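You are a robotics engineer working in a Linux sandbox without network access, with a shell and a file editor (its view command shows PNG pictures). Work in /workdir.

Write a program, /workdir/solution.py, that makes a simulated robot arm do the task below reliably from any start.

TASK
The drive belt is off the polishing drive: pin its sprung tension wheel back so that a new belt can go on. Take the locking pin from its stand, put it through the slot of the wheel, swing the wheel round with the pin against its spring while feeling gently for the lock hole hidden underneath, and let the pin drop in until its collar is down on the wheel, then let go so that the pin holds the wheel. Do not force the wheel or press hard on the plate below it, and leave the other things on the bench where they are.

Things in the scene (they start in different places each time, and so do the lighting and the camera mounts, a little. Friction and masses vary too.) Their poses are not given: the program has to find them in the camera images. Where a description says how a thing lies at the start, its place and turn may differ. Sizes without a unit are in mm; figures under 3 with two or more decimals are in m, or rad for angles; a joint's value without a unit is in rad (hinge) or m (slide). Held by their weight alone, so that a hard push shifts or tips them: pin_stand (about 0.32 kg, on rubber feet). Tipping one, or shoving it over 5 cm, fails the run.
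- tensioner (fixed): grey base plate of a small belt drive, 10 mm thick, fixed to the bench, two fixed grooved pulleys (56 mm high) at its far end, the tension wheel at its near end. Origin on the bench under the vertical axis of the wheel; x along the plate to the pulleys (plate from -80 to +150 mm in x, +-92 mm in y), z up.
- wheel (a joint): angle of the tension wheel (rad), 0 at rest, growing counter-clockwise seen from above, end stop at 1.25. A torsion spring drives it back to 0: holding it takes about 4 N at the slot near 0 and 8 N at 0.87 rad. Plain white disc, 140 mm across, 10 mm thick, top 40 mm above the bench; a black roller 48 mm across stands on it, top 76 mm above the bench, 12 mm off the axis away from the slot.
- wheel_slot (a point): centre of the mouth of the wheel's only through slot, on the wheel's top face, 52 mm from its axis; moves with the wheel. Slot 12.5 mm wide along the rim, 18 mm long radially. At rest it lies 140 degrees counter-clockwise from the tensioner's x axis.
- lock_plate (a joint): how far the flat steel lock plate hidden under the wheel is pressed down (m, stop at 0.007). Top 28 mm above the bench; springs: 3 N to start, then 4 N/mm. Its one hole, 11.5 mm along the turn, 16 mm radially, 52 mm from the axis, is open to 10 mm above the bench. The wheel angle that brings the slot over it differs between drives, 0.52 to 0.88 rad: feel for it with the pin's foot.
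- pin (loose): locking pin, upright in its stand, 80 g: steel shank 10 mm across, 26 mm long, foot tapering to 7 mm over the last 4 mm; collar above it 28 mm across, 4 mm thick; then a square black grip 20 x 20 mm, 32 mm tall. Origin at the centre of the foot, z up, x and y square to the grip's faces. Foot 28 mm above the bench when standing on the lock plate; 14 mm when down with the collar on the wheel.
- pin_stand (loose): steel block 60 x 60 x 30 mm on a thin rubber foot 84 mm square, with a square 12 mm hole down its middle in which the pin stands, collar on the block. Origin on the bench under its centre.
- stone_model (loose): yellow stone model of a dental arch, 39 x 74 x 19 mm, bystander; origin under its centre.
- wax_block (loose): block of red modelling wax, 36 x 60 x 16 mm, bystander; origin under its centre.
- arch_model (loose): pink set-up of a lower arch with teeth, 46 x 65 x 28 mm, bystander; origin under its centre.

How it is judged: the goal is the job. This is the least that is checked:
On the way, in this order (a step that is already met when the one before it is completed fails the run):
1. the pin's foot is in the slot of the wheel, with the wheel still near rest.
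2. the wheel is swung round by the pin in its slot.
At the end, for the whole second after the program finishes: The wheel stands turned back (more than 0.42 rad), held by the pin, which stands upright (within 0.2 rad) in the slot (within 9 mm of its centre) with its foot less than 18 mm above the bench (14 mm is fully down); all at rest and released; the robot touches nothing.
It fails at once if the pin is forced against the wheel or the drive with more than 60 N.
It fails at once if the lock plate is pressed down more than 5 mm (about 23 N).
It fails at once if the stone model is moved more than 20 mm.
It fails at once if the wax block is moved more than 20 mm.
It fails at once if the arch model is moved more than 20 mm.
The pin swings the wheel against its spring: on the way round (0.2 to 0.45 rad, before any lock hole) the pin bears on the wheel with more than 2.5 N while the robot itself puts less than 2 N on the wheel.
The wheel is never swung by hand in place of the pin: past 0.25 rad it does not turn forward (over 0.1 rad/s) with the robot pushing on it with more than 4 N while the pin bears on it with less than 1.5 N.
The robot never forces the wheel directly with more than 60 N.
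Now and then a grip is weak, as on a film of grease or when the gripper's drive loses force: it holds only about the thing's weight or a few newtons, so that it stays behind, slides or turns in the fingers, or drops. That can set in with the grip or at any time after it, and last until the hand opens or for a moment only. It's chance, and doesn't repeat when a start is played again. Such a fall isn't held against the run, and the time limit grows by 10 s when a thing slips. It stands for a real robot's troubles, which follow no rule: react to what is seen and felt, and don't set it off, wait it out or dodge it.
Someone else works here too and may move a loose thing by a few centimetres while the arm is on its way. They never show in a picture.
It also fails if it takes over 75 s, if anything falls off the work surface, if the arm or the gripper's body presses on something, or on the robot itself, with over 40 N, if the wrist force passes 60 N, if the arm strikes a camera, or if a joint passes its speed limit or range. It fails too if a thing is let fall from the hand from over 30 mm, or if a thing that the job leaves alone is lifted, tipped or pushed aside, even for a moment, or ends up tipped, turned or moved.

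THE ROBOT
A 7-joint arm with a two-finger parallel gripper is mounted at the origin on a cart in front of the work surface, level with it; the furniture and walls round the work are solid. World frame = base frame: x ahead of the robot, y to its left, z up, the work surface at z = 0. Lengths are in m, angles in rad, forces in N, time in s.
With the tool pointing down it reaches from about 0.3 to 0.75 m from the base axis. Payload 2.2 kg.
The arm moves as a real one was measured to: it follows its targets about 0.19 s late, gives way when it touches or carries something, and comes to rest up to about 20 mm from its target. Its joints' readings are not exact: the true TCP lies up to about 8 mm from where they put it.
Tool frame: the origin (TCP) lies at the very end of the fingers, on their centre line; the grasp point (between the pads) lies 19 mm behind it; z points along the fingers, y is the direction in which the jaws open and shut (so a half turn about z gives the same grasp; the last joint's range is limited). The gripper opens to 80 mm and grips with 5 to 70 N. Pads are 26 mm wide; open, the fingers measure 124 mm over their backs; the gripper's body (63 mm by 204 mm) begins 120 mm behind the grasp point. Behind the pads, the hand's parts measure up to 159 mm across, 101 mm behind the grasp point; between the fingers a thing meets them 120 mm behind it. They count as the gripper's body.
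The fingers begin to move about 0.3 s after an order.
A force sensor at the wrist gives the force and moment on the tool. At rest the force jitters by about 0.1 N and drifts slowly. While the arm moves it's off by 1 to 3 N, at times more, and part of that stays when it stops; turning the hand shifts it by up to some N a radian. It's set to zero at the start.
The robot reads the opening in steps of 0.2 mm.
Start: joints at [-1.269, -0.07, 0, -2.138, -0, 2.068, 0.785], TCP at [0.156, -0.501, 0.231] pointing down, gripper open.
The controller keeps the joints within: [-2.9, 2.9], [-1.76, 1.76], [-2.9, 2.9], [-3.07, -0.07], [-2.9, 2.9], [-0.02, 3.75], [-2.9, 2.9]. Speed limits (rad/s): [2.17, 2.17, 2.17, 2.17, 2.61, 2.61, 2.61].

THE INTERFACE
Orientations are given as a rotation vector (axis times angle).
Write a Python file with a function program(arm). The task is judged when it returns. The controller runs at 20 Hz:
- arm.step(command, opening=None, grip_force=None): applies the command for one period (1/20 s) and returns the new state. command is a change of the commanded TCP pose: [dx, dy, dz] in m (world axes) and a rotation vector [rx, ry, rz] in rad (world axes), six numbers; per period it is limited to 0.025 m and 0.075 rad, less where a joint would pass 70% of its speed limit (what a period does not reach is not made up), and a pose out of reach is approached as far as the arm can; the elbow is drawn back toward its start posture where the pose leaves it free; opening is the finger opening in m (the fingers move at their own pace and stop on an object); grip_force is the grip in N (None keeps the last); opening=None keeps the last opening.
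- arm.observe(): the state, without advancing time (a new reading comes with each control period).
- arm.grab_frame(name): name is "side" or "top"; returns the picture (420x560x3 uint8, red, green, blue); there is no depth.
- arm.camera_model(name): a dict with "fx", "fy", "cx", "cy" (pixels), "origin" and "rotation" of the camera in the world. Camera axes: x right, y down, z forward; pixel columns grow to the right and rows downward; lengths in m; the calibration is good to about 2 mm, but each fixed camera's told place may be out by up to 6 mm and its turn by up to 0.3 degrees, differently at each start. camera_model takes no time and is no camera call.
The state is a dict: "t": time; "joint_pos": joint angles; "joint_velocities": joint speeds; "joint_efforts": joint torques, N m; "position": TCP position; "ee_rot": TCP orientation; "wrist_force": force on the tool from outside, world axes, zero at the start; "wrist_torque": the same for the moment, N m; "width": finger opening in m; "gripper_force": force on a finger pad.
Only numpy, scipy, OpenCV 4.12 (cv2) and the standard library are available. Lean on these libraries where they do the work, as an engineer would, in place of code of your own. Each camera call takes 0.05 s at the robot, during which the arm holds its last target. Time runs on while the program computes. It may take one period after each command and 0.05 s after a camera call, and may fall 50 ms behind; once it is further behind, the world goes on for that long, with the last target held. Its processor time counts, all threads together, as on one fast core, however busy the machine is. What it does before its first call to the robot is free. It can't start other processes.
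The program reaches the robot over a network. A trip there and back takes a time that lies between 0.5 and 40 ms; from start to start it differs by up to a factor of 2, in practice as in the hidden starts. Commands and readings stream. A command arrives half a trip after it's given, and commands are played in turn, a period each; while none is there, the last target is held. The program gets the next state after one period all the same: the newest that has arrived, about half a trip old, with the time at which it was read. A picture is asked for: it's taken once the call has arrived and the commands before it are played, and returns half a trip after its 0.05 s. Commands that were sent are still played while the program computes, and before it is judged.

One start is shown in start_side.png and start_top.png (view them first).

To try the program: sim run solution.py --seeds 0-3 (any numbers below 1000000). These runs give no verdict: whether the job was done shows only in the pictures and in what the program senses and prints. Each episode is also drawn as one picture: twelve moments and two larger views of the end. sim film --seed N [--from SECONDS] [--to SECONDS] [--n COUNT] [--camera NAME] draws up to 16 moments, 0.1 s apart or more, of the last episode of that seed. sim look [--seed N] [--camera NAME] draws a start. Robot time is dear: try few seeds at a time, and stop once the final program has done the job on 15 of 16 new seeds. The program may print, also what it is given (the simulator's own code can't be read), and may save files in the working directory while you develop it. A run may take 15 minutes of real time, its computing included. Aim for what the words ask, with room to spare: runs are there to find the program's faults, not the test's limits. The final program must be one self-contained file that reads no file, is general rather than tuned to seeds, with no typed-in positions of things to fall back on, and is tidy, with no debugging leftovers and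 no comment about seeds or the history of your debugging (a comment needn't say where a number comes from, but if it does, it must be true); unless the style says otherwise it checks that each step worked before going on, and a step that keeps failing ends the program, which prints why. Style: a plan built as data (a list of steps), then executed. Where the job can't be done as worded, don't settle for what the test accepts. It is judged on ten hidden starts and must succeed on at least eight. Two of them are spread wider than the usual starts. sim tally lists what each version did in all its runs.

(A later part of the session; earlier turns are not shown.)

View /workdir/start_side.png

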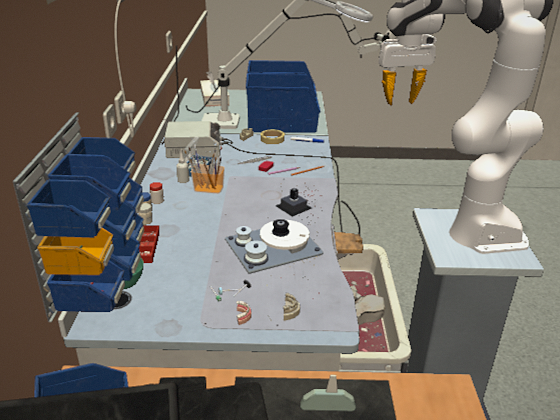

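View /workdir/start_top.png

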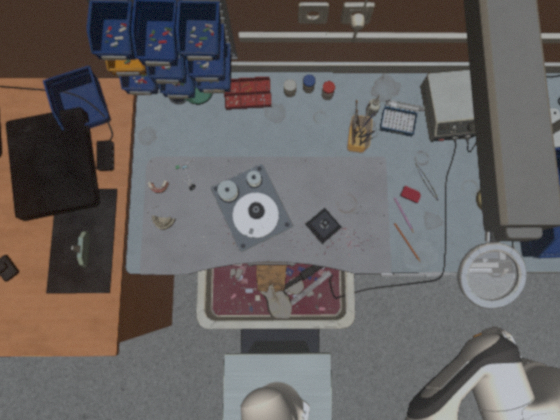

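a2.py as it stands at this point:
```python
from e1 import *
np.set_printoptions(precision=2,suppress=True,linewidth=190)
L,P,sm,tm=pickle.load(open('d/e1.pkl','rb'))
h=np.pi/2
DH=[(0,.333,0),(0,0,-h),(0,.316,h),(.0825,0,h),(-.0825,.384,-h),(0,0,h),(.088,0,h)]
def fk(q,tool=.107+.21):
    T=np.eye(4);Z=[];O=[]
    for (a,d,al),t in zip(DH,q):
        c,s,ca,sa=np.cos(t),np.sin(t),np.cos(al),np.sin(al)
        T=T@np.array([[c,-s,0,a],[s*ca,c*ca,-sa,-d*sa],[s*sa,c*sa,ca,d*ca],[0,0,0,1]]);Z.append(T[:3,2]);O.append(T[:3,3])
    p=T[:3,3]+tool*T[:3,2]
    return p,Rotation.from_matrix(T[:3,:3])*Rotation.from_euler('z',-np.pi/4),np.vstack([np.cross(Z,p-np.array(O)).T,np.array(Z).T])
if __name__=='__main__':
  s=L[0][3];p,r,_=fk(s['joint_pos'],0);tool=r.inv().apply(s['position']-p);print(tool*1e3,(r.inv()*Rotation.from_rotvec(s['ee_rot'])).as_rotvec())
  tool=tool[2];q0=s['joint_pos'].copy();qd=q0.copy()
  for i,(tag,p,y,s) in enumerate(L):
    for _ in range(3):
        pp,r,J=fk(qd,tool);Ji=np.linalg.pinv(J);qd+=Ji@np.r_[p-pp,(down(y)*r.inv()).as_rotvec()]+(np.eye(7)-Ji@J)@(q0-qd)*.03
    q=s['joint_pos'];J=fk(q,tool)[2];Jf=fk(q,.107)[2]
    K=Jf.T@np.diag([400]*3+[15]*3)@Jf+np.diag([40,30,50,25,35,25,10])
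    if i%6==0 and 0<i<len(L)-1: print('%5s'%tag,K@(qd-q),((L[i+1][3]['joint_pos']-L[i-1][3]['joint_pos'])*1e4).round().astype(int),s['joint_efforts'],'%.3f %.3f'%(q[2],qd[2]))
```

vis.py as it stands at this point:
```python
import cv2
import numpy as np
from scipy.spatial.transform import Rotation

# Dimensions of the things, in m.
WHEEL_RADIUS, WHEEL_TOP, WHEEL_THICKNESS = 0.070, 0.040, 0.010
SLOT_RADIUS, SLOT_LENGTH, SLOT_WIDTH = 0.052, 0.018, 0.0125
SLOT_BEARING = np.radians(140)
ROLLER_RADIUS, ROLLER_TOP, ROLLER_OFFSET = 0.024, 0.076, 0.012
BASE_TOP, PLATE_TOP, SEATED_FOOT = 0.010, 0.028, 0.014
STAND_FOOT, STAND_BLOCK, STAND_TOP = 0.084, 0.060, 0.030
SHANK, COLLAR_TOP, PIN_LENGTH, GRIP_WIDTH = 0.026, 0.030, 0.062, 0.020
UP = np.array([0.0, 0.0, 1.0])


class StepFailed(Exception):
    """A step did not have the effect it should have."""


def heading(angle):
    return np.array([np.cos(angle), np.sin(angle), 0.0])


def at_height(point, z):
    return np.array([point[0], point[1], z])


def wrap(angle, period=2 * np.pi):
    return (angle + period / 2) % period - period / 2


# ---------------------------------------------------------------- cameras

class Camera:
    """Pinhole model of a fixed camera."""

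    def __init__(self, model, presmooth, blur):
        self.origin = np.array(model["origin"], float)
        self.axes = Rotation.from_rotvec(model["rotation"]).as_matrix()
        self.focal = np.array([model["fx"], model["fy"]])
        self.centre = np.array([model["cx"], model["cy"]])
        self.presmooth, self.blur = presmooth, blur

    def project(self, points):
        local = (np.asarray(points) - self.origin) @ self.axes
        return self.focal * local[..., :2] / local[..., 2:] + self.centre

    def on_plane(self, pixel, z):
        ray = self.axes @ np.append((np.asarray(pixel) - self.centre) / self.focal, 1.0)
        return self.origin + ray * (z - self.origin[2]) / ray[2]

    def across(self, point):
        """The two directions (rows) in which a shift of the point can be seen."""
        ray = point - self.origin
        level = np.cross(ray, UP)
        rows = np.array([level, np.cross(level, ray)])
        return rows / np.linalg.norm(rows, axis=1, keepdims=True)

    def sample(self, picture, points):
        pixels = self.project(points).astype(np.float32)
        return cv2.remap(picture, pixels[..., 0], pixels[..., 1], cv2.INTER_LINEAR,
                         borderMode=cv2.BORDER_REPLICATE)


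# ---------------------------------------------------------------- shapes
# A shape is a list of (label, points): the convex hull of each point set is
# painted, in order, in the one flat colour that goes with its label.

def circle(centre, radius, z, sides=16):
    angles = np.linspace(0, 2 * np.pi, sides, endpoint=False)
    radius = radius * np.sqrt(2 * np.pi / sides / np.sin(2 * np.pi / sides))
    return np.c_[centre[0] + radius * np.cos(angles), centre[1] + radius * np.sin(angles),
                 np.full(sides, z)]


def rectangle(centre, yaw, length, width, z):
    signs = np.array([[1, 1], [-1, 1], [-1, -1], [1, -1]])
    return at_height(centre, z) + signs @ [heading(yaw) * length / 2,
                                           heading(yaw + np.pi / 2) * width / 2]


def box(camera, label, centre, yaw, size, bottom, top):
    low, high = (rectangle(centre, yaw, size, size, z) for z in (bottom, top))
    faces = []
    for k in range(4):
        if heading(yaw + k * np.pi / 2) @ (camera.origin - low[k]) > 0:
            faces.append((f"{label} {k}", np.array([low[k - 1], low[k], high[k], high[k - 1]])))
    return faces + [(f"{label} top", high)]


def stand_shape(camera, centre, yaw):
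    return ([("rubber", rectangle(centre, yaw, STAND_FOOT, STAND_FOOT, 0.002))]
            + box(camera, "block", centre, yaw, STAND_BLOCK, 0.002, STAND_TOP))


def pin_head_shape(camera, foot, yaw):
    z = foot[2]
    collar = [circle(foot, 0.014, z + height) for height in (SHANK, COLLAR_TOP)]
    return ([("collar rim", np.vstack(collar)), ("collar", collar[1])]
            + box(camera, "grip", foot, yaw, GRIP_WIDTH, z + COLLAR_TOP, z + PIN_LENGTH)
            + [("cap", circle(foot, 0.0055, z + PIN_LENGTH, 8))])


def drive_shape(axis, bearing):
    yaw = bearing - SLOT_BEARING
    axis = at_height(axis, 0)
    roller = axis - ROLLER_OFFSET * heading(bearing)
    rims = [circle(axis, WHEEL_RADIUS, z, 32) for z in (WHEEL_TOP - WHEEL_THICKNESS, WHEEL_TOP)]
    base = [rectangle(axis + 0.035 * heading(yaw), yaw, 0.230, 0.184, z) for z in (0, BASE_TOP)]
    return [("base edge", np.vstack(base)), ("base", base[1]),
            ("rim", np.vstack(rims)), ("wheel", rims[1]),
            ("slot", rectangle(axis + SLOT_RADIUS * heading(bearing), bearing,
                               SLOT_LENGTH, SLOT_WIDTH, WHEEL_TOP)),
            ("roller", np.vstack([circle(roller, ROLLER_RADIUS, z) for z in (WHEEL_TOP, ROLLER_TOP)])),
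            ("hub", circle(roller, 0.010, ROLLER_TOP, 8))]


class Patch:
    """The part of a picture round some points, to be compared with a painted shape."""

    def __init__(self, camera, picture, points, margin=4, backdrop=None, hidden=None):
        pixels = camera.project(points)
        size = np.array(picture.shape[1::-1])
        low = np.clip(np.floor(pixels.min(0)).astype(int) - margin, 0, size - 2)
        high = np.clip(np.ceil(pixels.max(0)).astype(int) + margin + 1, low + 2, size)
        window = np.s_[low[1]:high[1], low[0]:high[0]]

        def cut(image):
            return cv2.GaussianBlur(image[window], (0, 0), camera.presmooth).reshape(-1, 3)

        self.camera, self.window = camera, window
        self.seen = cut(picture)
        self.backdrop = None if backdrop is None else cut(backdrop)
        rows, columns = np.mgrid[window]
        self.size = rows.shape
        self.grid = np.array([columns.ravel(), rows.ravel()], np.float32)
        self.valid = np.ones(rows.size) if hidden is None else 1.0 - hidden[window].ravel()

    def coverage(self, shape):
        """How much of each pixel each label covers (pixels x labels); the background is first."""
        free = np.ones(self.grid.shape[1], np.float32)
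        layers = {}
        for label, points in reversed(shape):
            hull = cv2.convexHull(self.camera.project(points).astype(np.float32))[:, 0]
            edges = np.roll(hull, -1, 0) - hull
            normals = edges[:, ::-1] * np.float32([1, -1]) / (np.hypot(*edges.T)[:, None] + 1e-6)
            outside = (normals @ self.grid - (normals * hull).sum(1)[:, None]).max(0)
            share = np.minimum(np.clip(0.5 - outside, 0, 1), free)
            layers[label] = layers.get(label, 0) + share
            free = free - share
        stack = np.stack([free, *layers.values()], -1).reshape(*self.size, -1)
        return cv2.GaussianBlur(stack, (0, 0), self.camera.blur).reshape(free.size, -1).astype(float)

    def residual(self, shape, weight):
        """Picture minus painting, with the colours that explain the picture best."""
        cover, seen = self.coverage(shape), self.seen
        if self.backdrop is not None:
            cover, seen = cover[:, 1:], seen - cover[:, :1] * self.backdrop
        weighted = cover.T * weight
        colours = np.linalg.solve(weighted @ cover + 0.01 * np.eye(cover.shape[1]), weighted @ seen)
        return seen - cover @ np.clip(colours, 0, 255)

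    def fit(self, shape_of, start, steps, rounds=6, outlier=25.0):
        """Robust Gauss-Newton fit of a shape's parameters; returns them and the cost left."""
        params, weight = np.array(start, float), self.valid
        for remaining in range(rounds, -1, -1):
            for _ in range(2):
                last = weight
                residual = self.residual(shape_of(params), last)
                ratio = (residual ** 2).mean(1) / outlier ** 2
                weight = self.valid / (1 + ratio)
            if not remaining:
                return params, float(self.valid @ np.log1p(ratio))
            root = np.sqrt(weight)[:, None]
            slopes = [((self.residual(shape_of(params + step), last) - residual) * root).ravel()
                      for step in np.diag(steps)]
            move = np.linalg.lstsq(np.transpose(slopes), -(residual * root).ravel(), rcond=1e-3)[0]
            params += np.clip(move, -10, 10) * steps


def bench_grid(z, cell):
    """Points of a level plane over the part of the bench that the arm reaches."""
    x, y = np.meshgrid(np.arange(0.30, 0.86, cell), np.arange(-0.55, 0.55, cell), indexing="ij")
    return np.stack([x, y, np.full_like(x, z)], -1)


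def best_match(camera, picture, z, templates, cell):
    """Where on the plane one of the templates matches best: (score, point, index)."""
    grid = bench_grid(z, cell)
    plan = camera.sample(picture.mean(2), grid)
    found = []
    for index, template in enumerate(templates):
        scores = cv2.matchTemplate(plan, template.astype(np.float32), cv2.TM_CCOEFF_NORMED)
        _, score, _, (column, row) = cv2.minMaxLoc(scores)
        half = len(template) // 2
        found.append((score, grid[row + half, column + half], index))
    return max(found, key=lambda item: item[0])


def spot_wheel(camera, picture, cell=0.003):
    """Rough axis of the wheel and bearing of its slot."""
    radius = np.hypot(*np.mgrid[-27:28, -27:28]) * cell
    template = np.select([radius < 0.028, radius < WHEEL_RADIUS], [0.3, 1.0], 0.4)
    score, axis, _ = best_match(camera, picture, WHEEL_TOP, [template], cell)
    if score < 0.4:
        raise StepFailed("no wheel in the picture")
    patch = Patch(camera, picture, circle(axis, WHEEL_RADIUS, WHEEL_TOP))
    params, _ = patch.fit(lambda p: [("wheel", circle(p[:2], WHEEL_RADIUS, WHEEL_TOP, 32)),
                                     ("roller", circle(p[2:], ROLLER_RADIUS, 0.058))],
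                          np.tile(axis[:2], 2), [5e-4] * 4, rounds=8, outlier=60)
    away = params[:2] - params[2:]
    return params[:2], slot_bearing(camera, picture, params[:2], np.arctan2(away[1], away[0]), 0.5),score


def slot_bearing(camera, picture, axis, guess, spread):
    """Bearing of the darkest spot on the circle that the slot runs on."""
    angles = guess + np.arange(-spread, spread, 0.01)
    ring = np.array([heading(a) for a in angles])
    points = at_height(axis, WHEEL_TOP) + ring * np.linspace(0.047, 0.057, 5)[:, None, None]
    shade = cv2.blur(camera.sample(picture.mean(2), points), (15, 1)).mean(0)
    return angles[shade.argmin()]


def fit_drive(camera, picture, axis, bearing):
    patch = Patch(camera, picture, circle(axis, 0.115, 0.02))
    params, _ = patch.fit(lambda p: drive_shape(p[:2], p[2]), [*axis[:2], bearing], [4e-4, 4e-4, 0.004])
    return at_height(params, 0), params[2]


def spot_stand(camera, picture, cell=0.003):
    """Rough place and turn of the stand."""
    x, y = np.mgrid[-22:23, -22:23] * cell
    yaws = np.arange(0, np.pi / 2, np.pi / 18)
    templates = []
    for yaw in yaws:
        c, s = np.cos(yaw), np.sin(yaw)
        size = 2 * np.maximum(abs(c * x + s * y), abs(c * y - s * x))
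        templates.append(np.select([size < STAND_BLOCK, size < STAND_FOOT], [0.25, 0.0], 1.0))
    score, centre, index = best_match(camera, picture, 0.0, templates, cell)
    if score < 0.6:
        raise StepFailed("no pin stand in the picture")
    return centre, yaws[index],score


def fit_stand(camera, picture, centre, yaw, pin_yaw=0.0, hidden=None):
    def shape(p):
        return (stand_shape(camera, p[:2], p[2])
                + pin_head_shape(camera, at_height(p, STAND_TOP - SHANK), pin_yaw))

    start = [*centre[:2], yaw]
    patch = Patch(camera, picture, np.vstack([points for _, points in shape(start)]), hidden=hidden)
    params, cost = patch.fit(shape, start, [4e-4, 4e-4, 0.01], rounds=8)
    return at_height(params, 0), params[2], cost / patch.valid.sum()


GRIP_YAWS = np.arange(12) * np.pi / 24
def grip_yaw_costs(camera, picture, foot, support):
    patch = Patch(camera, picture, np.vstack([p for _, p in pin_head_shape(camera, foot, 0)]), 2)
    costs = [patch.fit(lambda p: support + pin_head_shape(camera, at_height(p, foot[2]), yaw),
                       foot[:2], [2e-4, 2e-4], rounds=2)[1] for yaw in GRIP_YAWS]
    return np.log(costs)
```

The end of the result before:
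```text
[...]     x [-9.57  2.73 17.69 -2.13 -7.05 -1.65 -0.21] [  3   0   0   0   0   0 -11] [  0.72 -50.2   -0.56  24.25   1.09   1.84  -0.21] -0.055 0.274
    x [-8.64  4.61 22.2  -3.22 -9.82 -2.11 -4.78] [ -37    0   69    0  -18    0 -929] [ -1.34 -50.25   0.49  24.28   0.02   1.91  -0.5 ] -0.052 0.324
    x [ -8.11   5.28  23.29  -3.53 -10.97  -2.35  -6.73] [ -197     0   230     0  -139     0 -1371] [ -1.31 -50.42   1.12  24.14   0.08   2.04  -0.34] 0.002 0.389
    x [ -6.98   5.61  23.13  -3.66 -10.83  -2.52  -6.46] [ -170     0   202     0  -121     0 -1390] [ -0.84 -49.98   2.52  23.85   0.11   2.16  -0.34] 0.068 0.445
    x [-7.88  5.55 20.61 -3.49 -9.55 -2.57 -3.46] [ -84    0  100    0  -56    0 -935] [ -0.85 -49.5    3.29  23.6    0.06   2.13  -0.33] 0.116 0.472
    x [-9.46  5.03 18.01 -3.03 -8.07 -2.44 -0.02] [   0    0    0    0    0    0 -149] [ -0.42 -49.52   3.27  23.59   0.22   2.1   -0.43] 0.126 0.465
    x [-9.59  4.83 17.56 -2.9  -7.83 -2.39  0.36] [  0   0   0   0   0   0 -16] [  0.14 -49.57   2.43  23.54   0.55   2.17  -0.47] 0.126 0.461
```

```bash
cd /workdir; cat > m.py <<'E'
from a2 import *
TF=np.array([.8,1.2,.7,1.0,.7,.8,.44]);tool=.3123
def KD(q):
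    Jf=fk(q,.107)[2]
    return Jf.T@np.diag([400]*3+[15]*3)@Jf+np.diag([40,30,50,25,35,25,10]),Jf.T@np.diag([37]*3+[2]*3)@Jf+np.diag([4,6,5,5,3,2,1]),Jf.T@np.diag([4.5]*3+[.03]*3)@Jf+np.diag([.8,.9,.6,.5,.15,.15,.1])
q0=np.array([.1,.35,0,-2.0,0,2.35,.8]);J=fk(q0,tool)[2];Ji=np.linalg.pinv(J);K,D,M=KD(q0);Mi=np.linalg.inv(M);C=J@np.linalg.inv(K)
def run(kp,ki,al,eps,delay=14,N=24):
    rng=np.random.default_rng(0);dt=.005
    goal=np.c_[rng.normal(0,1,(N,3))*rng.choice([.003,.02],(N,1)),np.zeros((N,3))]
    bias=rng.normal(0,1.5,(N,3))@J[:3];tf=TF*rng.uniform(.8,1.2,(N,7))
    q=np.zeros((N,7));v=q.copy();I=np.zeros((N,6));H=[q.copy()]*delay;R=[goal*0]*4;E=[];f=q.copy()
    for k in range(70):
        u=min(k/20,1);ref=goal*u*u*(3-2*u);R.append(ref);x=H[-delay]@J.T
        e=R[-5]-x;I+=ki*.05*e
        cmd=ref+I+kp*e+(al*TF*np.clip((ref-x)@Ji.T/eps,-1,1))@C.T
        for _ in range(10):
            v=v+dt*((cmd@Ji.T-q)@K-v@D+bias+f)@Mi
            for _ in range(2):
              for j in range(7):
                n=np.clip(f[:,j]-v[:,j]/dt/Mi[j,j],-tf[:,j],tf[:,j]);v+=np.outer(n-f[:,j],Mi[j])*dt;f[:,j]=n
            q=q+v*dt;H.append(q)
        E.append(np.linalg.norm((q@J.T-goal)[:,:3],axis=1))
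    E=np.array(E)*1e3
    return E[[24,30,40,50,69]].mean(1),E[[24,30,40,50,69]].max(1)
for a in [(0,2,0,1),(.5,3,0,1),(1,4,0,1),(1,6,0,1),(1.5,6,0,1),(0,2,.7,.004),(0,2,.7,.008),(0,1,.7,.002),(.3,2.5,.7,.004),(.5,3,.6,.004),(0,2,.8,.003),(0,3,.7,.003),(.3,2.5,.6,.002)]: print(a,*run(*a),*run(*a,delay=22))
E
OMP_NUM_THREADS=1 python3 m.py
cat > a3.py <<'E'
from a2 import *
S=Camera(sm,.7,.6);A=[]
for n,ax,off in(('y0',1,.013),('touch',1,.013),('y1',0,.03)):
    s,t,o=P[n];R=Rotation.from_rotvec(o['ee_rot']).as_matrix()
    u,w=np.meshgrid(np.arange(-400,400)*2e-4,np.arange(-600,100)*2e-4)
    nrm=R[:,1-ax]*np.sign(R[1,1-ax])
    im=S.sample(s,o['position']+off*nrm+u[...,None]*R[:,ax]+w[...,None]*R[:,2]).astype('u1')
    im[::50]=0;im[:,::50]=0;im[600]=255;im[:,400]=255;A.append(im if ax else im[:,200:600])
    p=S.project(o['position']+UP*.05).astype(int);print(s[p[1],p[0]-24:p[0]+24:3].astype(int).tolist())
cv2.imwrite('t.png',np.hstack(A)[...,::-1])
E
python3 a3.py
```

View /workdir/t.png

```text
(0, 2, 0, 1) [3.28 2.36 1.57 1.32 0.85] [6.07 5.28 5.05 4.42 2.44] [3.91 2.94 2.14 1.51 1.12] [8.97 8.03 7.65 4.2  3.18]
(0.5, 3, 0, 1) [2.09 1.55 1.21 0.74 0.46] [4.49 3.92 3.87 2.25 1.89] [2.94 2.37 1.5  0.92 0.62] [8.58 7.45 3.99 2.88 1.39]
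(1, 4, 0, 1) [1.43 1.21 0.82 0.68 0.42] [2.74 3.07 2.29 1.73 1.08] [2.66 2.2  1.28 1.27 0.76] [6.87 4.94 2.57 2.97 2.01]
(1, 6, 0, 1) [1.9  1.82 1.16 1.03 0.67] [3.89 3.16 2.3  2.53 1.18] [3.53 3.41 2.34 2.15 1.41] [6.68 9.05 7.32 6.2  4.21]
(1.5, 6, 0, 1) [2.01 1.49 1.04 0.74 0.51] [7.98 6.55 3.27 1.2  1.27] [ 4.23  4.74  5.19  9.2  27.55] [ 11.6   15.54  31.24  64.43 251.01]
(0, 2, 0.7, 0.004) [1.82 1.52 1.11 0.75 0.56] [4.35 4.35 2.91 2.35 1.04] [2.44 2.   1.23 0.72 0.54] [7.02 6.99 4.22 1.69 1.14]
(0, 2, 0.7, 0.008) [2.06 1.7  1.23 0.88 0.57] [4.72 4.72 3.19 2.15 1.53] [2.63 2.13 1.33 0.9  0.59] [7.44 7.4  3.67 1.86 1.38]
(0, 1, 0.7, 0.002) [2.45 2.04 1.54 1.26 0.93] [4.69 3.85 2.82 2.69 2.01] [2.71 2.31 1.79 1.43 0.95] [4.69 4.58 4.37 3.45 1.66]
(0.3, 2.5, 0.7, 0.004) [1.5  1.22 0.78 0.62 0.46] [3.89 3.76 2.21 1.04 0.88] [2.14 1.53 0.78 0.61 0.47] [7.03 4.34 2.33 1.45 1.31]
(0.5, 3, 0.6, 0.004) [1.34 1.11 0.75 0.6  0.42] [3.39 3.28 1.93 1.18 1.01] [2.12 1.44 0.78 0.62 0.44] [6.95 4.44 1.91 1.54 1.06]
(0, 2, 0.8, 0.003) [1.65 1.33 0.94 0.64 0.48] [4.05 4.05 2.48 1.54 0.77] [2.31 1.8  0.99 0.72 0.48] [6.71 6.42 3.21 1.96 0.88]
(0, 3, 0.7, 0.003) [1.84 1.48 0.79 0.58 0.42] [5.45 5.   2.   1.12 0.99] [2.93 2.18 1.27 1.05 0.56] [9.4  6.79 3.44 2.91 1.59]
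(0.3, 2.5, 0.6, 0.002) [1.51 1.31 0.89 0.6  0.4 ] [4.02 4.   2.24 1.92 1.12] [2.24 1.78 0.91 0.69 0.49] [7.12 5.41 2.44 1.41 1.18]
[[112, 75, 0], [161, 111, 1], [139, 97, 2], [163, 112, 0], [141, 94, 0], [136, 145, 148], [132, 135, 132], [131, 130, 121], [143, 143, 133], [171, 171, 159], [204, 203, 191], [214, 213, 199], [214, 214, 200], [148, 135, 118], [158, 108, 0], [147, 101, 1]]
[[87, 88, 88], [48, 50, 51], [101, 106, 104], [128, 137, 141], [153, 102, 0], [144, 99, 0], [152, 104, 0], [160, 111, 0], [153, 105, 0], [106, 73, 4], [145, 99, 1], [145, 100, 0], [164, 114, 0], [113, 72, 0], [133, 140, 141], [131, 138, 136]]
[[161, 157, 152], [113, 111, 107], [107, 104, 101], [120, 126, 125], [135, 139, 140], [135, 142, 141], [132, 137, 134], [107, 73, 8], [107, 74, 6], [106, 73, 10], [112, 76, 7], [135, 123, 112], [156, 154, 144], [145, 145, 134], [137, 137, 127], [137, 137, 127]]
```

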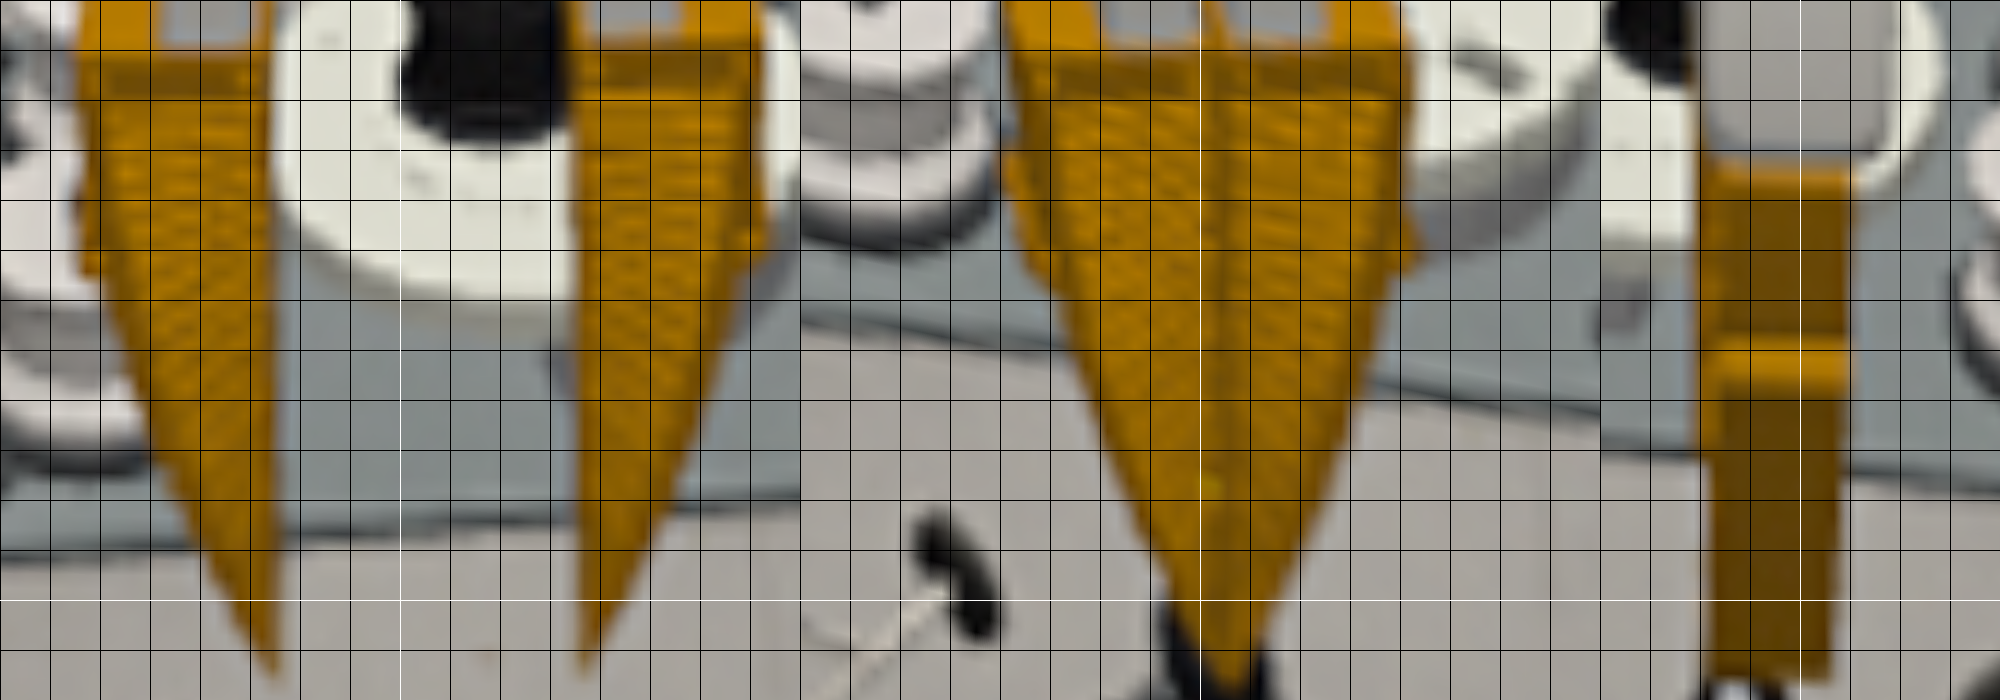

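```bash
cd /workdir; python3 - <<'E'
v=open('vis.py').read()
v=v[:v.index('GRIP_YAWS =')]
v=v.replace(', 0.5),score',', 0.5)').replace('yaws[index],score','yaws[index]')
v=v.replace('''import cv2
import numpy''','''"""Pin back the sprung tension wheel of a belt drive.

The things are found by fitting painted models of them to the two pictures.
The hand is tied to the pictures by what the side camera sees of it together
with the height at which it touches known surfaces. The lock hole is found by
feel. PLAN, at the end of the file, lists the steps.
"""
from collections import Counter, deque, namedtuple

import cv2
import numpy''',1)
v=v.replace('''UP = np''','''STORED_FOOT = STAND_TOP - SHANK
FINGER_WIDTH = 0.026
FINGER_PROFILE = [(0.0, 0.0025), (0.037, 0.019), (0.057, 0.0275), (0.077, 0.033),
                  (0.125, 0.039)]  # (distance from the tip, thickness)

# How the job is done.
GRIP_HEIGHT = COLLAR_TOP + 0.0025  # finger tips above the pin's foot
GRIP_FORCE = 50.0
OPENING = 0.050
CARRY_HEIGHT = ROLLER_TOP + 0.014  # of the pin's foot
TOUCH_FORCE, FEEL_FORCE, SEAT_FORCE = 3.0, 7.0, 11.0
LAST_HOLE_ANGLE = 0.88
TUCKED_RADIUS, TUCKED_HEIGHT = 0.35, 0.18  # the hand here is clear of the bench and of its lamp
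PERIOD = 0.05

UP = np''',1)
v=v.replace('''def drive_shape(''','''def finger_shape(camera, tip, rotation, width):
    """The two fingers, the one farther from the camera first."""
    fingers = [tip + rotation.apply([(x, side * (width / 2 + y), -back)
                                     for back, thickness in FINGER_PROFILE for y in (0, thickness)
                                     for x in (-FINGER_WIDTH / 2, FINGER_WIDTH / 2)])
               for side in (-1, 1)]
    fingers.sort(key=lambda points: -np.linalg.norm(points.mean(0) - camera.origin))
    return list(zip(("far finger", "near finger"), fingers))


def pin_shape(foot, rotation):
    """The whole pin in any pose, from its foot to its grip."""
    origin = np.zeros(3)
    parts = {"shank": [circle(origin, 0.0035, 0), circle(origin, 0.005, 0.004),
                       circle(origin, 0.005, SHANK)],
             "collar rim": [circle(origin, 0.014, z) for z in (SHANK, COLLAR_TOP)],
             "collar": [circle(origin, 0.014, COLLAR_TOP)],
             "grip": [rectangle(origin, 0, GRIP_WIDTH, GRIP_WIDTH, z)
                      for z in (COLLAR_TOP, PIN_LENGTH)]}
    return [(label, foot + rotation.apply(np.vstack(rings))) for label, rings in parts.items()]


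def outline(shape):
    return np.vstack([points for _, points in shape])


def drive_shape(''',1)
v=v.replace("np.vstack([points for _, points in shape(start)])","outline(shape(start))")
v=v.replace('''def bench_grid''','''# ---------------------------------------------------------------- finding things

def bench_grid''',1)
v+='''def fit_grip_yaw(views):
    """Turn of an upright pin's grip, from views (camera, picture, foot, shape under the pin)."""
    yaws = np.arange(12) * np.pi / 24
    costs = np.zeros(len(yaws))
    for camera, picture, foot, support in views:
        patch = Patch(camera, picture, outline(pin_head_shape(camera, foot, 0)), margin=2)
        costs += np.log([
            patch.fit(lambda p: support + pin_head_shape(camera, at_height(p, foot[2]), yaw),
                      foot[:2], [2e-4, 2e-4], rounds=2)[1] for yaw in yaws])
    return np.angle(np.exp(-5 * (costs - costs.min())) @ np.exp(4j * yaws)) / 4


def finger_mask(picture):
    return cv2.inRange(cv2.cvtColor(picture, cv2.COLOR_RGB2HSV), (25, 0.65, 35), (58, 1, 256)) > 0


def spot_fingers(camera, picture, tip, rotation, width, reach=12):
    """Rough shift, across the view, from where the fingers should be to where they are."""
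    patch = Patch(camera, picture, np.vstack([circle(tip, 0.06, tip[2] + z) for z in (0, 0.04)]),
                  margin=reach)
    painted = 1 - patch.coverage(finger_shape(camera, tip, rotation, width))[:, 0]
    template = painted.reshape(patch.size)[reach:-reach, reach:-reach].astype(np.float32)
    seen = finger_mask(picture)[patch.window].astype(np.float32)
    _, score, _, place = cv2.minMaxLoc(cv2.matchTemplate(seen, template, cv2.TM_CCOEFF_NORMED))
    if score < 0.5:
        raise StepFailed("the fingers cannot be seen")
    return (np.array(place) - reach) * [1, -1] * np.linalg.norm(tip - camera.origin) / camera.focal


def fit_fingers(camera, picture, backdrop, tip, rotation, width):
    """Where the point between the finger tips is seen."""
    across = camera.across(tip)
    patch = Patch(camera, picture, np.vstack([circle(tip, 0.05, tip[2] + z) for z in (0, 0.02)]),
                  margin=8, backdrop=backdrop)
    shift, _ = patch.fit(lambda p: finger_shape(camera, tip + p @ across, rotation, width),
                         spot_fingers(camera, picture, tip, rotation, width), [3e-4, 3e-4])
    return tip + shift @ across


def fit_held_pin(camera, picture, backdrop, tip, rotation, width):
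    """The held pin's foot in the tool frame and its tilt between the pads."""
    far, near = finger_shape(camera, tip, rotation, width)

    def pose(p):
        turn = Rotation.from_euler("xy", [np.pi, p[2]])
        return np.array([p[0], 0, p[1]]) - turn.apply(GRIP_HEIGHT * UP), turn

    def shape(p):
        foot, turn = pose(p)
        return [far, *pin_shape(tip + rotation.apply(foot), rotation * turn), near]

    patch = Patch(camera, picture, np.vstack([circle(tip, 0.025, tip[2] + z) for z in (-0.05, 0.01)]),
                  backdrop=backdrop)
    steps = [3e-4, 3e-4, 0.01]
    starts = [patch.fit(shape, [aside, slid, 0.0], steps, rounds=0)
              for aside in (-0.005, 0, 0.005) for slid in np.arange(0, 0.026, 0.005)]
    params, cost = patch.fit(shape, min(starts, key=lambda item: item[1])[0], steps, rounds=8)
    _, empty_cost = patch.fit(lambda p: [far, near], [], [], rounds=0)
    print('held', params, cost, empty_cost) #DBG
    if cost > 0.85 * empty_cost:
        raise StepFailed("the pin cannot be seen in the fingers")
    return pose(params)[0], params[2]


# ---------------------------------------------------------------- the arm

def pointing_down(yaw):
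    return Rotation.from_euler("xz", [np.pi, yaw])


class Hand:
    """Pose servo round the soft, sticky arm, with guarded moves."""

    GAIN, INTEGRAL_GAIN, LAG_PERIODS = 0.7, 3.2, 4

    def __init__(self, arm):
        self.arm = arm
        self.state = arm.observe()
        self.goal, self.goal_rotation = self.position, self.rotation
        self.sent, self.sent_rotation = self.position, self.rotation
        self.past_goals = deque([(self.goal, self.goal_rotation)], self.LAG_PERIODS + 1)
        self.trim = np.zeros(6)
        self.soft = np.zeros((3, 3))
        self.forces = deque([np.zeros(3)], 5)
        self.zero_force = np.zeros(3)
        self.opening = None

    @property
    def position(self):
        return np.array(self.state["position"])

    @property
    def rotation(self):
        return Rotation.from_rotvec(self.state["ee_rot"])

    @property
    def width(self):
        return self.state["width"]

    @property
    def force(self):
        return np.mean(list(self.forces)[-2:], 0) - self.zero_force

    def step(self, goal=None, rotation=None, soft_axes=()):
        """One period. Along soft_axes the goal is a spring's anchor and is not servoed to."""
        self.goal = self.goal if goal is None else goal
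        self.goal_rotation = self.goal_rotation if rotation is None else rotation
        self.soft = sum((np.outer(axis, axis) for axis in soft_axes), np.zeros((3, 3)))
        self.past_goals.append((self.goal, self.goal_rotation))
        due, due_rotation = self.past_goals[0]
        error = np.r_[(np.eye(3) - self.soft) @ (due - self.position),
                      (due_rotation * self.rotation.inv()).as_rotvec()]
        # In fast motion the error is mostly lag, which must not wind up the trim.
        pace = (np.linalg.norm(self.goal - due) / 0.02
                + (self.goal_rotation * due_rotation.inv()).magnitude() / 0.08)
        limit = np.repeat([0.04, 0.12], 3)
        self.trim = np.clip(self.trim + self.INTEGRAL_GAIN * PERIOD * error / (1 + pace ** 2),
                            -limit, limit)
        correction = self.trim + self.GAIN * error
        shift = self.goal + correction[:3] - self.sent
        turn = (Rotation.from_rotvec(correction[3:]) * self.goal_rotation
                * self.sent_rotation.inv()).as_rotvec()
        shift /= max(1.0, np.linalg.norm(shift) / 0.02)
        turn /= max(1.0, np.linalg.norm(turn) / 0.06)
        self.sent = self.sent + shift
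        self.sent_rotation = Rotation.from_rotvec(turn) * self.sent_rotation
        self.state = self.arm.step(np.r_[shift, turn], opening=self.opening, grip_force=GRIP_FORCE)
        self.forces.append(np.array(self.state["wrist_force"]))

    def wait(self, seconds):
        for _ in range(round(seconds / PERIOD)):
            self.step()

    def stop(self, axes=None):
        """Stop pushing: along the axes (by default the soft ones) the goal becomes the position."""
        span = self.soft if axes is None else sum(np.outer(axis, axis) for axis in axes)
        self.goal = self.goal + span @ (self.position - self.goal)
        for k, (goal, rotation) in enumerate(list(self.past_goals)):
            self.past_goals[k] = (goal + span @ (self.position - goal), rotation)
        self.soft = np.zeros((3, 3))

    def move(self, goal, rotation=None, via=(), speed=0.25, watch=None):
        """Smooth move through the via points; watch is called each period."""
        self.stop()
        path = np.array([self.goal, *via, goal])
        along = np.r_[0, np.cumsum(np.linalg.norm(np.diff(path, axis=0), axis=1))]
        start = self.goal_rotation
        turn = np.zeros(3) if rotation is None else (rotation * start.inv()).as_rotvec()
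        seconds = max(1.5 * along[-1] / speed, 2.5 * np.sqrt(along[-1]), 1.6 * np.linalg.norm(turn))
        for u in np.linspace(0, 1, int(seconds / PERIOD) + 2)[1:]:
            share = u * u * (3 - 2 * u)
            self.step(np.array([np.interp(share * along[-1], along, c) for c in path.T]),
                      Rotation.from_rotvec(share * turn) * start)
            if watch:
                watch()

    def settle(self, tolerance=0.001, patience=2.0):
        """Wait until the hand has stayed near its goal for a moment."""
        calm = 0
        for _ in range(round(patience / PERIOD)):
            self.step()
            calm = calm + 1 if np.linalg.norm(self.goal - self.position) < tolerance else 0
            if calm >= 4:
                break

    def tare(self):
        self.zero_force = np.mean(self.forces, 0)

    def touch_down(self, lowest, speed=0.02):
        """Go down until something is met; returns the height of that, or None."""
        self.tare()
        while self.goal[2] > lowest - speed * self.LAG_PERIODS * PERIOD:
            self.step(self.goal - speed * PERIOD * UP)
            if min(force[2] for force in list(self.forces)[-2:]) - self.zero_force[2] > TOUCH_FORCE:
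                self.stop([UP])
                return self.position[2]
        return None

    def set_jaws(self, opening):
        """Order an opening and wait until the fingers have stopped."""
        self.opening = opening
        self.wait(0.4)
        widths = deque(maxlen=4)
        for _ in range(30):
            self.step()
            widths.append(self.width)
            if len(widths) == widths.maxlen and np.ptp(widths) < 0.0005:
                break


# ---------------------------------------------------------------- the steps

def spring_force(angle):
    """About what it takes, at the slot, to hold the wheel at this angle."""
    return 4.0 + 4.6 * angle


class Job:
    """What is known of the scene, and the steps that work on it."""

    def __init__(self, arm):
        self.arm, self.hand = arm, Hand(arm)
        self.top = Camera(arm.camera_model("top"), presmooth=0.3, blur=0.8)
        self.side = Camera(arm.camera_model("side"), presmooth=0.7, blur=0.6)
        self.backdrop = None  # side picture without the arm over the bench
        self.axis = self.bearing = None  # of the wheel, and of its slot at rest
        self.stand = self.stand_yaw = None
        self.pin = self.pin_yaw = None  # foot and turn of the pin that is to be picked up
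        self.offset = np.zeros(3)  # place in the pictures minus place by the joint readings
        self.sight = None  # the line of sight along which that offset is still open
        self.foot_in_hand = None
        self.plate_level = None  # height of the foot when standing on the lock plate

    def picture(self, name, frames=2):
        return np.mean([self.arm.grab_frame(name) for _ in range(frames)], 0, dtype=np.float32)

    def sight_fingers(self, picture):
        """Correct the offset by the side view of the fingers; returns where they are."""
        hand = self.hand
        hand.step()
        seen = fit_fingers(self.side, picture, self.backdrop, hand.position + self.offset,
                           hand.rotation, hand.width)
        self.sight = (seen - self.side.origin) / (seen - self.side.origin)[2]
        self.offset = seen - hand.position + self.sight * (hand.position + self.offset - seen)[2]
        print('offset', self.offset) #DBG
        return hand.position + self.offset

    def correct_height(self, error):
        """Correct the offset by a touch, without contradicting the last view."""
        self.offset = self.offset + error * self.sight
        print('touch', error, self.offset) #DBG

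    def foot(self):
        return self.hand.position + self.offset + self.hand.rotation.apply(self.foot_in_hand)

    def hand_for(self, foot, rotation=None):
        """The hand position that puts the held pin's foot there."""
        rotation = self.hand.goal_rotation if rotation is None else rotation
        return foot - self.offset - rotation.apply(self.foot_in_hand)

    def slot(self, angle, z):
        return at_height(self.axis, z) + SLOT_RADIUS * heading(self.bearing + angle)

    def angle_of(self, point):
        spoke = point - self.axis
        return wrap(np.arctan2(spoke[1], spoke[0]) - self.bearing)

    def check_grip(self):
        if abs(self.hand.width - GRIP_WIDTH) > 0.004:
            raise StepFailed(f"the pin is not held squarely (jaws at {self.hand.width * 1000:.0f} mm)")

    def find_drive(self):
        top, side = self.picture("top"), self.picture("side")
        self.axis, self.bearing = fit_drive(self.top, top, *spot_wheel(self.top, top))
        side_axis = self.axis
        for _ in range(2):
            side_axis, _ = fit_drive(self.side, side, side_axis, self.bearing)
        self.side.origin += self.axis - side_axis  # makes the cameras agree on the wheel
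        print('drive', self.axis, self.bearing, side_axis - self.axis) #DBG

    def find_pin(self):
        top, self.backdrop = self.picture("top", 3), self.picture("side")
        seen, self.stand_yaw, _ = fit_stand(self.top, top, *spot_stand(self.top, top))
        self.stand, _, _ = fit_stand(self.side, self.backdrop, seen, self.stand_yaw)
        self.pin = at_height(self.stand, STORED_FOOT)
        self.pin_yaw = fit_grip_yaw(
            [(camera, picture, at_height(place, STORED_FOOT), stand_shape(camera, place, self.stand_yaw))
             for camera, picture, place in ((self.top, top, seen), (self.side, self.backdrop, self.stand))])
        print('stand', seen, self.stand, self.pin_yaw) #DBG

    def reach_pin(self):
        hand = self.hand
        above = self.pin + (PIN_LENGTH + 0.025) * UP - self.offset
        azimuth = np.arctan2(hand.position[1], hand.position[0])
        via = [at_height(TUCKED_RADIUS * heading(a), TUCKED_HEIGHT) for a in (-1.0, -0.4) if a > azimuth + 0.1]
        hand.opening = OPENING
        hand.move(above, pointing_down(self.pin_yaw % (np.pi / 2) - np.pi / 2), via, speed=0.33)
        hand.settle(0.003)
        picture = self.picture("side")
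        self.sight_fingers(picture)
        self.check_stand(picture)

    def check_stand(self, picture):
        hidden = cv2.dilate(finger_mask(picture).astype(np.uint8), np.ones((5, 5)))
        (then, _, cost_then), (now, _, cost_now) = (
            fit_stand(self.side, image, self.stand, self.stand_yaw, self.pin_yaw, hidden)
            for image in (self.backdrop, picture))
        print('check stand', now - then, cost_then, cost_now) #DBG
        if np.linalg.norm(now - then) > 0.004 or cost_now > 2 * cost_then + 0.05:
            raise StepFailed("the stand has been moved")

    def straddle_pin(self):
        hand = self.hand
        hand.move(self.pin + (PIN_LENGTH + 0.012) * UP - self.offset)
        hand.settle(0.003)
        height = hand.touch_down(STAND_TOP - 0.014 - self.offset[2], speed=0.028)
        if height is None or abs(STAND_TOP - height) > 0.014:
            raise StepFailed("the fingers did not come down on the stand")
        self.correct_height(STAND_TOP - height - self.offset[2])
        hand.move(hand.goal + 0.005 * UP)
        hand.move(self.pin + GRIP_HEIGHT * UP - self.offset)
        hand.settle()
        self.check_stand(self.picture("side", 1))

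    def grip_pin(self):
        self.hand.set_jaws(0.0)
        self.foot_in_hand = GRIP_HEIGHT * UP
        print('grip', self.hand.width, self.hand.state['gripper_force'], self.hand.force) #DBG
        self.check_grip()

    def lift_pin(self):
        hand = self.hand
        hand.move(hand.goal + (SHANK + 0.004) * UP, speed=0.06, watch=self.check_grip)
        hand.move(self.hand_for(at_height(self.pin, CARRY_HEIGHT)), watch=self.check_grip)

    def carry_pin(self):
        # The jaws close along the turn, so that the wheel's spring bears on a pad.
        rotation = pointing_down(wrap(self.bearing + 0.45 - np.pi))
        self.hand.move(self.hand_for(self.slot(0, WHEEL_TOP + 0.030), rotation), rotation,
                       [self.hand_for(self.slot(0, CARRY_HEIGHT), rotation)], watch=self.check_grip)
        self.hand.settle(0.002)

    def sight_pin(self):
        hand = self.hand
        self.check_grip()
        picture = self.picture("side")
        tip = self.sight_fingers(picture)
        self.foot_in_hand, tilt = fit_held_pin(self.side, picture, self.backdrop, tip,
                                               hand.rotation, hand.width)

    def enter_slot(self):
        hand = self.hand
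        outward, forward = heading(self.bearing), heading(self.bearing + np.pi / 2)
        probes = [(0, 0), (0, 0), (0, 1), (0, -1), (1, 0), (-1, 0), (0, 2), (0, -2)]
        for out, ahead in probes:
            hand.move(self.hand_for(self.slot(0, WHEEL_TOP + 0.006)
                                    + 0.006 * out * outward + 0.0035 * ahead * forward))
            hand.settle()
            touched = hand.touch_down(self.hand_for(self.slot(0, PLATE_TOP - 0.006))[2], speed=0.015)
            self.check_grip()
            print('probe', self.foot() - self.slot(0, 0), hand.force) #DBG
            if touched is None:
                raise StepFailed("the pin met neither the wheel nor the lock plate")
            if self.foot()[2] < (WHEEL_TOP + PLATE_TOP) / 2:
                self.correct_height(PLATE_TOP - self.foot()[2])
                return
            self.correct_height(WHEEL_TOP - self.foot()[2])
            hand.move(hand.goal + 0.005 * UP)
        raise StepFailed("the pin does not find the slot")

    def press(self, force, fastest=0.03):
        """This period's change of height toward pressing down with the force."""
        return np.clip(0.005 * (self.hand.force[2] - force), -fastest, 0.06) * PERIOD

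    def swing_wheel(self):
        hand = self.hand
        angle, speed = self.angle_of(self.foot()), 0.0
        for _ in range(round(15 / PERIOD)):
            resistance = -hand.force @ heading(self.bearing + angle + np.pi / 2)
            blocked = resistance > spring_force(angle) + 10
            speed = min(speed + 0.002, 0.014 if angle < 0.42 else 0.007)
            angle += (-0.3 if blocked else 1) * speed * PERIOD / SLOT_RADIUS
            height = hand.goal[2] + self.press(TOUCH_FORCE if angle < 0.25 else FEEL_FORCE)
            hand.step(at_height(self.hand_for(self.slot(angle, 0)), height), soft_axes=[UP])
            self.check_grip()
            if self.foot()[2] < PLATE_TOP - 0.004 and angle > 0.4:
                return
            if angle > LAST_HOLE_ANGLE + 0.18:
                break
        raise StepFailed("the lock hole was not felt")

    def seat_pin(self):
        """Press the pin home while bearing the spring's load, then hand that load over to the plate."""
        hand = self.hand
        angle = self.angle_of(self.foot())
        load = -spring_force(angle) * heading(self.bearing + angle + np.pi / 2)
        heights = deque(maxlen=6)
        for _ in range(round(5 / PERIOD)):
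            self.comply(load, SEAT_FORCE)
            heights.append(self.foot()[2])
            if heights[0] < SEATED_FOOT + 0.002 and np.ptp(heights) < 0.0004 and hand.force[2] > FEEL_FORCE:
                break
        else:
            raise StepFailed("the pin does not go fully down")
        for _ in range(round(1 / PERIOD)):
            self.comply(np.zeros(3), TOUCH_FORCE)
        print('seated', self.angle_of(self.foot()), self.foot(), hand.force) #DBG

    def comply(self, sideways, down):
        """One period of yielding toward a sideways load on the hand and a downward press."""
        hand = self.hand
        drift = np.clip(0.003 * (hand.force - sideways), -0.02, 0.02) * PERIOD
        hand.step(hand.goal + at_height(drift, self.press(down)), soft_axes=np.eye(3))

    def let_go(self):
        hand = self.hand
        self.pin = self.foot()
        hand.opening = 0.040
        for _ in range(round(0.7 / PERIOD)):
            self.comply(np.zeros(3), 0.0)
        if hand.width < 0.03:
            raise StepFailed("the fingers did not open")
        hand.move(hand.position + 0.09 * UP, speed=0.12)
        hand.settle(0.003)

    def check_result(self):
        picture = self.picture("side")

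    def stand_back(self):
        hand = self.hand
        hand.stop()
        hand.set_jaws(OPENING)
        hand.move(at_height(TUCKED_RADIUS * heading(-0.4), TUCKED_HEIGHT),
                  via=[at_height(hand.position, max(hand.position[2], 0.12))], speed=0.33)
        hand.settle(0.01)


# A step that fails is followed by the steps in its `recover`; then the plan goes on at `resume`.
Step = namedtuple("Step", "action tries recover resume")
PLAN = [
    Step(Job.find_drive, 3, [], Job.find_drive),
    Step(Job.find_pin, 3, [], Job.find_pin),
    Step(Job.reach_pin, 4, [Job.stand_back], Job.find_pin),
    Step(Job.straddle_pin, 3, [Job.stand_back], Job.find_pin),
    Step(Job.grip_pin, 3, [Job.stand_back], Job.find_pin),
    Step(Job.lift_pin, 3, [Job.stand_back], Job.find_pin),
    Step(Job.carry_pin, 1, [Job.stand_back], Job.find_pin),
    Step(Job.sight_pin, 1, [Job.stand_back], Job.find_pin),
    Step(Job.enter_slot, 1, [], Job.sight_pin),
    Step(Job.swing_wheel, 1, [], Job.swing_wheel),
    Step(Job.seat_pin, 1, [], Job.seat_pin),
    Step(Job.let_go, 2, [], Job.let_go),
    Step(Job.check_result, 1, [], Job.check_result),
]


def program(arm):
    job, failures, index = Job(arm), Counter(), 0
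    arm.job = job #DBG
    while index < len(PLAN):
        step = PLAN[index]
        try:
            step.action(job)
            index += 1
        except StepFailed as reason:
            failures[index] += 1
            print(f"{step.action.__name__} failed: {reason}")
            if failures[index] >= step.tries:
                print("Giving up.")
                return
            for action in step.recover:
                action(job)
            index = [s.action for s in PLAN].index(step.resume)
    print("The wheel is pinned back.")
'''
open('work.py','w').write(v)
E
cat > wrap.txt <<'E'

import pickle,sys
np.set_printoptions(precision=4,suppress=True,linewidth=150)
class Rec:
    def __init__(s,a): s.a=a;s.L=[];s.F=[];s.job=None;s.last=None;s.T=[]
    def tag(s):
        f=sys._getframe();n=[]
        while f.f_code.co_name!='program': n.append(f.f_code.co_name);f=f.f_back
        return n[-1]
    def observe(s): return s.a.observe()
    def camera_model(s,n): return s.a.camera_model(n)
    def grab_frame(s,n):
        im=s.a.grab_frame(n);s.F.append((s.tag(),n,im,s.a.observe()));return im
    def step(s,c,**k):
        st=s.a.step(c,**k);j=s.job;t=s.tag()
        if t!=s.last: s.T.append('%s@%.1f'%(t,st['t']));s.last=t
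        s.L.append((t,st,j.hand.goal,j.hand.sent,j.hand.zero_force,j.offset,j.foot_in_hand));return st
_p=program
def program(arm):
    r=Rec(arm)
    try: _p(r)
    finally:
        m={n:arm.camera_model(n) for n in('top','side')};n='%d'%(m['top']['origin'][0]*1e6);print('log',n,*r.T)
        pickle.dump((r.L,r.F,m,r.job.axis,r.job.bearing,r.job.side.origin),open('d/r%s.pkl'%n,'wb'))
E
cat > go.sh <<'E'
cat work.py wrap.txt > dev.py; sim run dev.py --seeds $1
E
cat > lg.py <<'E'
import sys,pickle
from work import *
np.set_printoptions(precision=1,suppress=True,linewidth=150,floatmode='fixed')
L,F,m,ax,b,so=pickle.load(open('d/r%s.pkl'%sys.argv[1],'rb'))
for t,s,g,c,z,off,fh in L[::int(sys.argv[2])]:
    if not any(t.startswith(a) for a in sys.argv[3:]):continue
    R=Rotation.from_rotvec(s['ee_rot']);f=s['wrist_force']-z;p=s['position']
    ft=p+off+R.apply(fh if fh is not None else [0,0,0])-ax;a=np.arctan2(ft[1],ft[0]);B=np.array([heading(a),heading(a+np.pi/2),UP])
    print(t[:5],'%.2f a%.3f r%.1f z%.1f'%(s['t'],wrap(a-b),np.hypot(*ft[:2])*1e3,ft[2]*1e3),'F',B@f,'e',B@(g-p)*1e3,'w%.1f g%.0f'%(s['width']*1e3,s['gripper_force']))
E
sh go.sh 0-1
```

```text
seed 0: ran (31.52 s, 0.44 s of it while the program computed)
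  peaks (forces smoothed over 0.04 s; joint_speed as a share of its limit): {'wrist_N': 15.66, 'joint_speed': 0.46}
  printed:
    drive [0.5965 0.0887 0.    ] 2.5365903160437226 [-0.0062  0.015   0.    ]
    stand [0.6073 0.3383 0.    ] [0.6054 0.3352 0.    ] 0.27765368662711454
    offset [0.0003 0.0049 0.    ]
    check stand [-0.  0.  0.] 0.08401788933194738 0.08498695062983191
    touch -0.001224867756076966 [ 0.0003  0.0033 -0.0012]
    check stand [0. 0. 0.] 0.06675180735862457 0.0682449288543874
    grip 0.01776 49.99694108963013 [ 0.1756 -0.2448  0.0924]
    offset [ 0.0023  0.0053 -0.0012]
    held [-0.0009 -0.0011  0.0338] 27.68391421039804 116.75269057510755
    probe [-0.0002 -0.0002  0.0275] [-0.8831 -0.0567  4.4068]
    touch 0.00047505712788048146 [ 0.0023  0.0061 -0.0007]
    seated 0.7573658371592114 [0.5417 0.0803 0.0146] [0.7712 3.0109 2.5013]
    The wheel is pinned back.
    log 345110 reach_pin@0.9 straddle_pin@6.7 grip_pin@11.8 lift_pin@12.7 carry_pin@14.1 sight_pin@16.8 enter_slot@16.9 swing_wheel@20.8 seat_pin@25.6 let_go@27.2
seed 1: ran (39.48 s, 0.46 s of it while the program computed)
  peaks (forces smoothed over 0.04 s; joint_speed as a share of its limit): {'wrist_N': 12.99, 'joint_speed': 0.66}
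  printed:
    drive [ 0.6844 -0.0042  0.    ] 2.6536255036313623 [ 0.0033 -0.0104  0.    ]
    stand [ 0.5493 -0.2046  0.    ] [ 0.5475 -0.205   0.    ] 0.5002063802715031
    offset [-0.0038  0.0173  0.    ]
    check stand [ 0. -0.  0.] 0.08513659848736714 0.08392722587217283
    touch -0.0006152095940714364 [-0.0038  0.0161 -0.0006]
    check stand [0. 0. 0.] 0.07723843977429856 0.07578254091227911
    grip 0.01776 49.996243715286255 [ 0.9789  0.5931 -0.4826]
    offset [-0.0067  0.0175 -0.0006]
    held [-0.0016 -0.0008  0.0083] 36.683699054253935 113.21529924149257
    probe [-0.002   0.0001  0.04  ] [0.4523 0.0683 4.2088]
    touch -1.5868908307993534e-05 [-0.0067  0.0174 -0.0006]
    probe [-0.0062  0.      0.0406] [-0.3673 -0.3254  3.063 ]
    touch -0.0005885988214679033 [-0.0067  0.0164 -0.0012]
    probe [-0.006  -0.003   0.0401] [-1.1637 -0.2178  3.8793]
    touch -5.305213908009254e-05 [-0.0067  0.0163 -0.0013]
    probe [0.0015 0.0029 0.0276] [-1.6271 -0.4402  3.6345]
    touch 0.00044764067599953675 [-0.0067  0.0171 -0.0008]
    seated 0.5954704221202975 [ 0.6291 -0.0102  0.0147] [-0.1584  3.4388  2.5015]
    The wheel is pinned back.
    log 344886 reach_pin@0.9 straddle_pin@5.3 grip_pin@11.8 lift_pin@12.6 carry_pin@14.0 sight_pin@17.9 enter_slot@17.9 swing_wheel@29.9 seat_pin@33.4 let_go@35.3
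seed 0 drawn, picture: /workdir/pics/film_11_0.png
seed 1 drawn, picture: /workdir/pics/film_11_1.png
2 run
```

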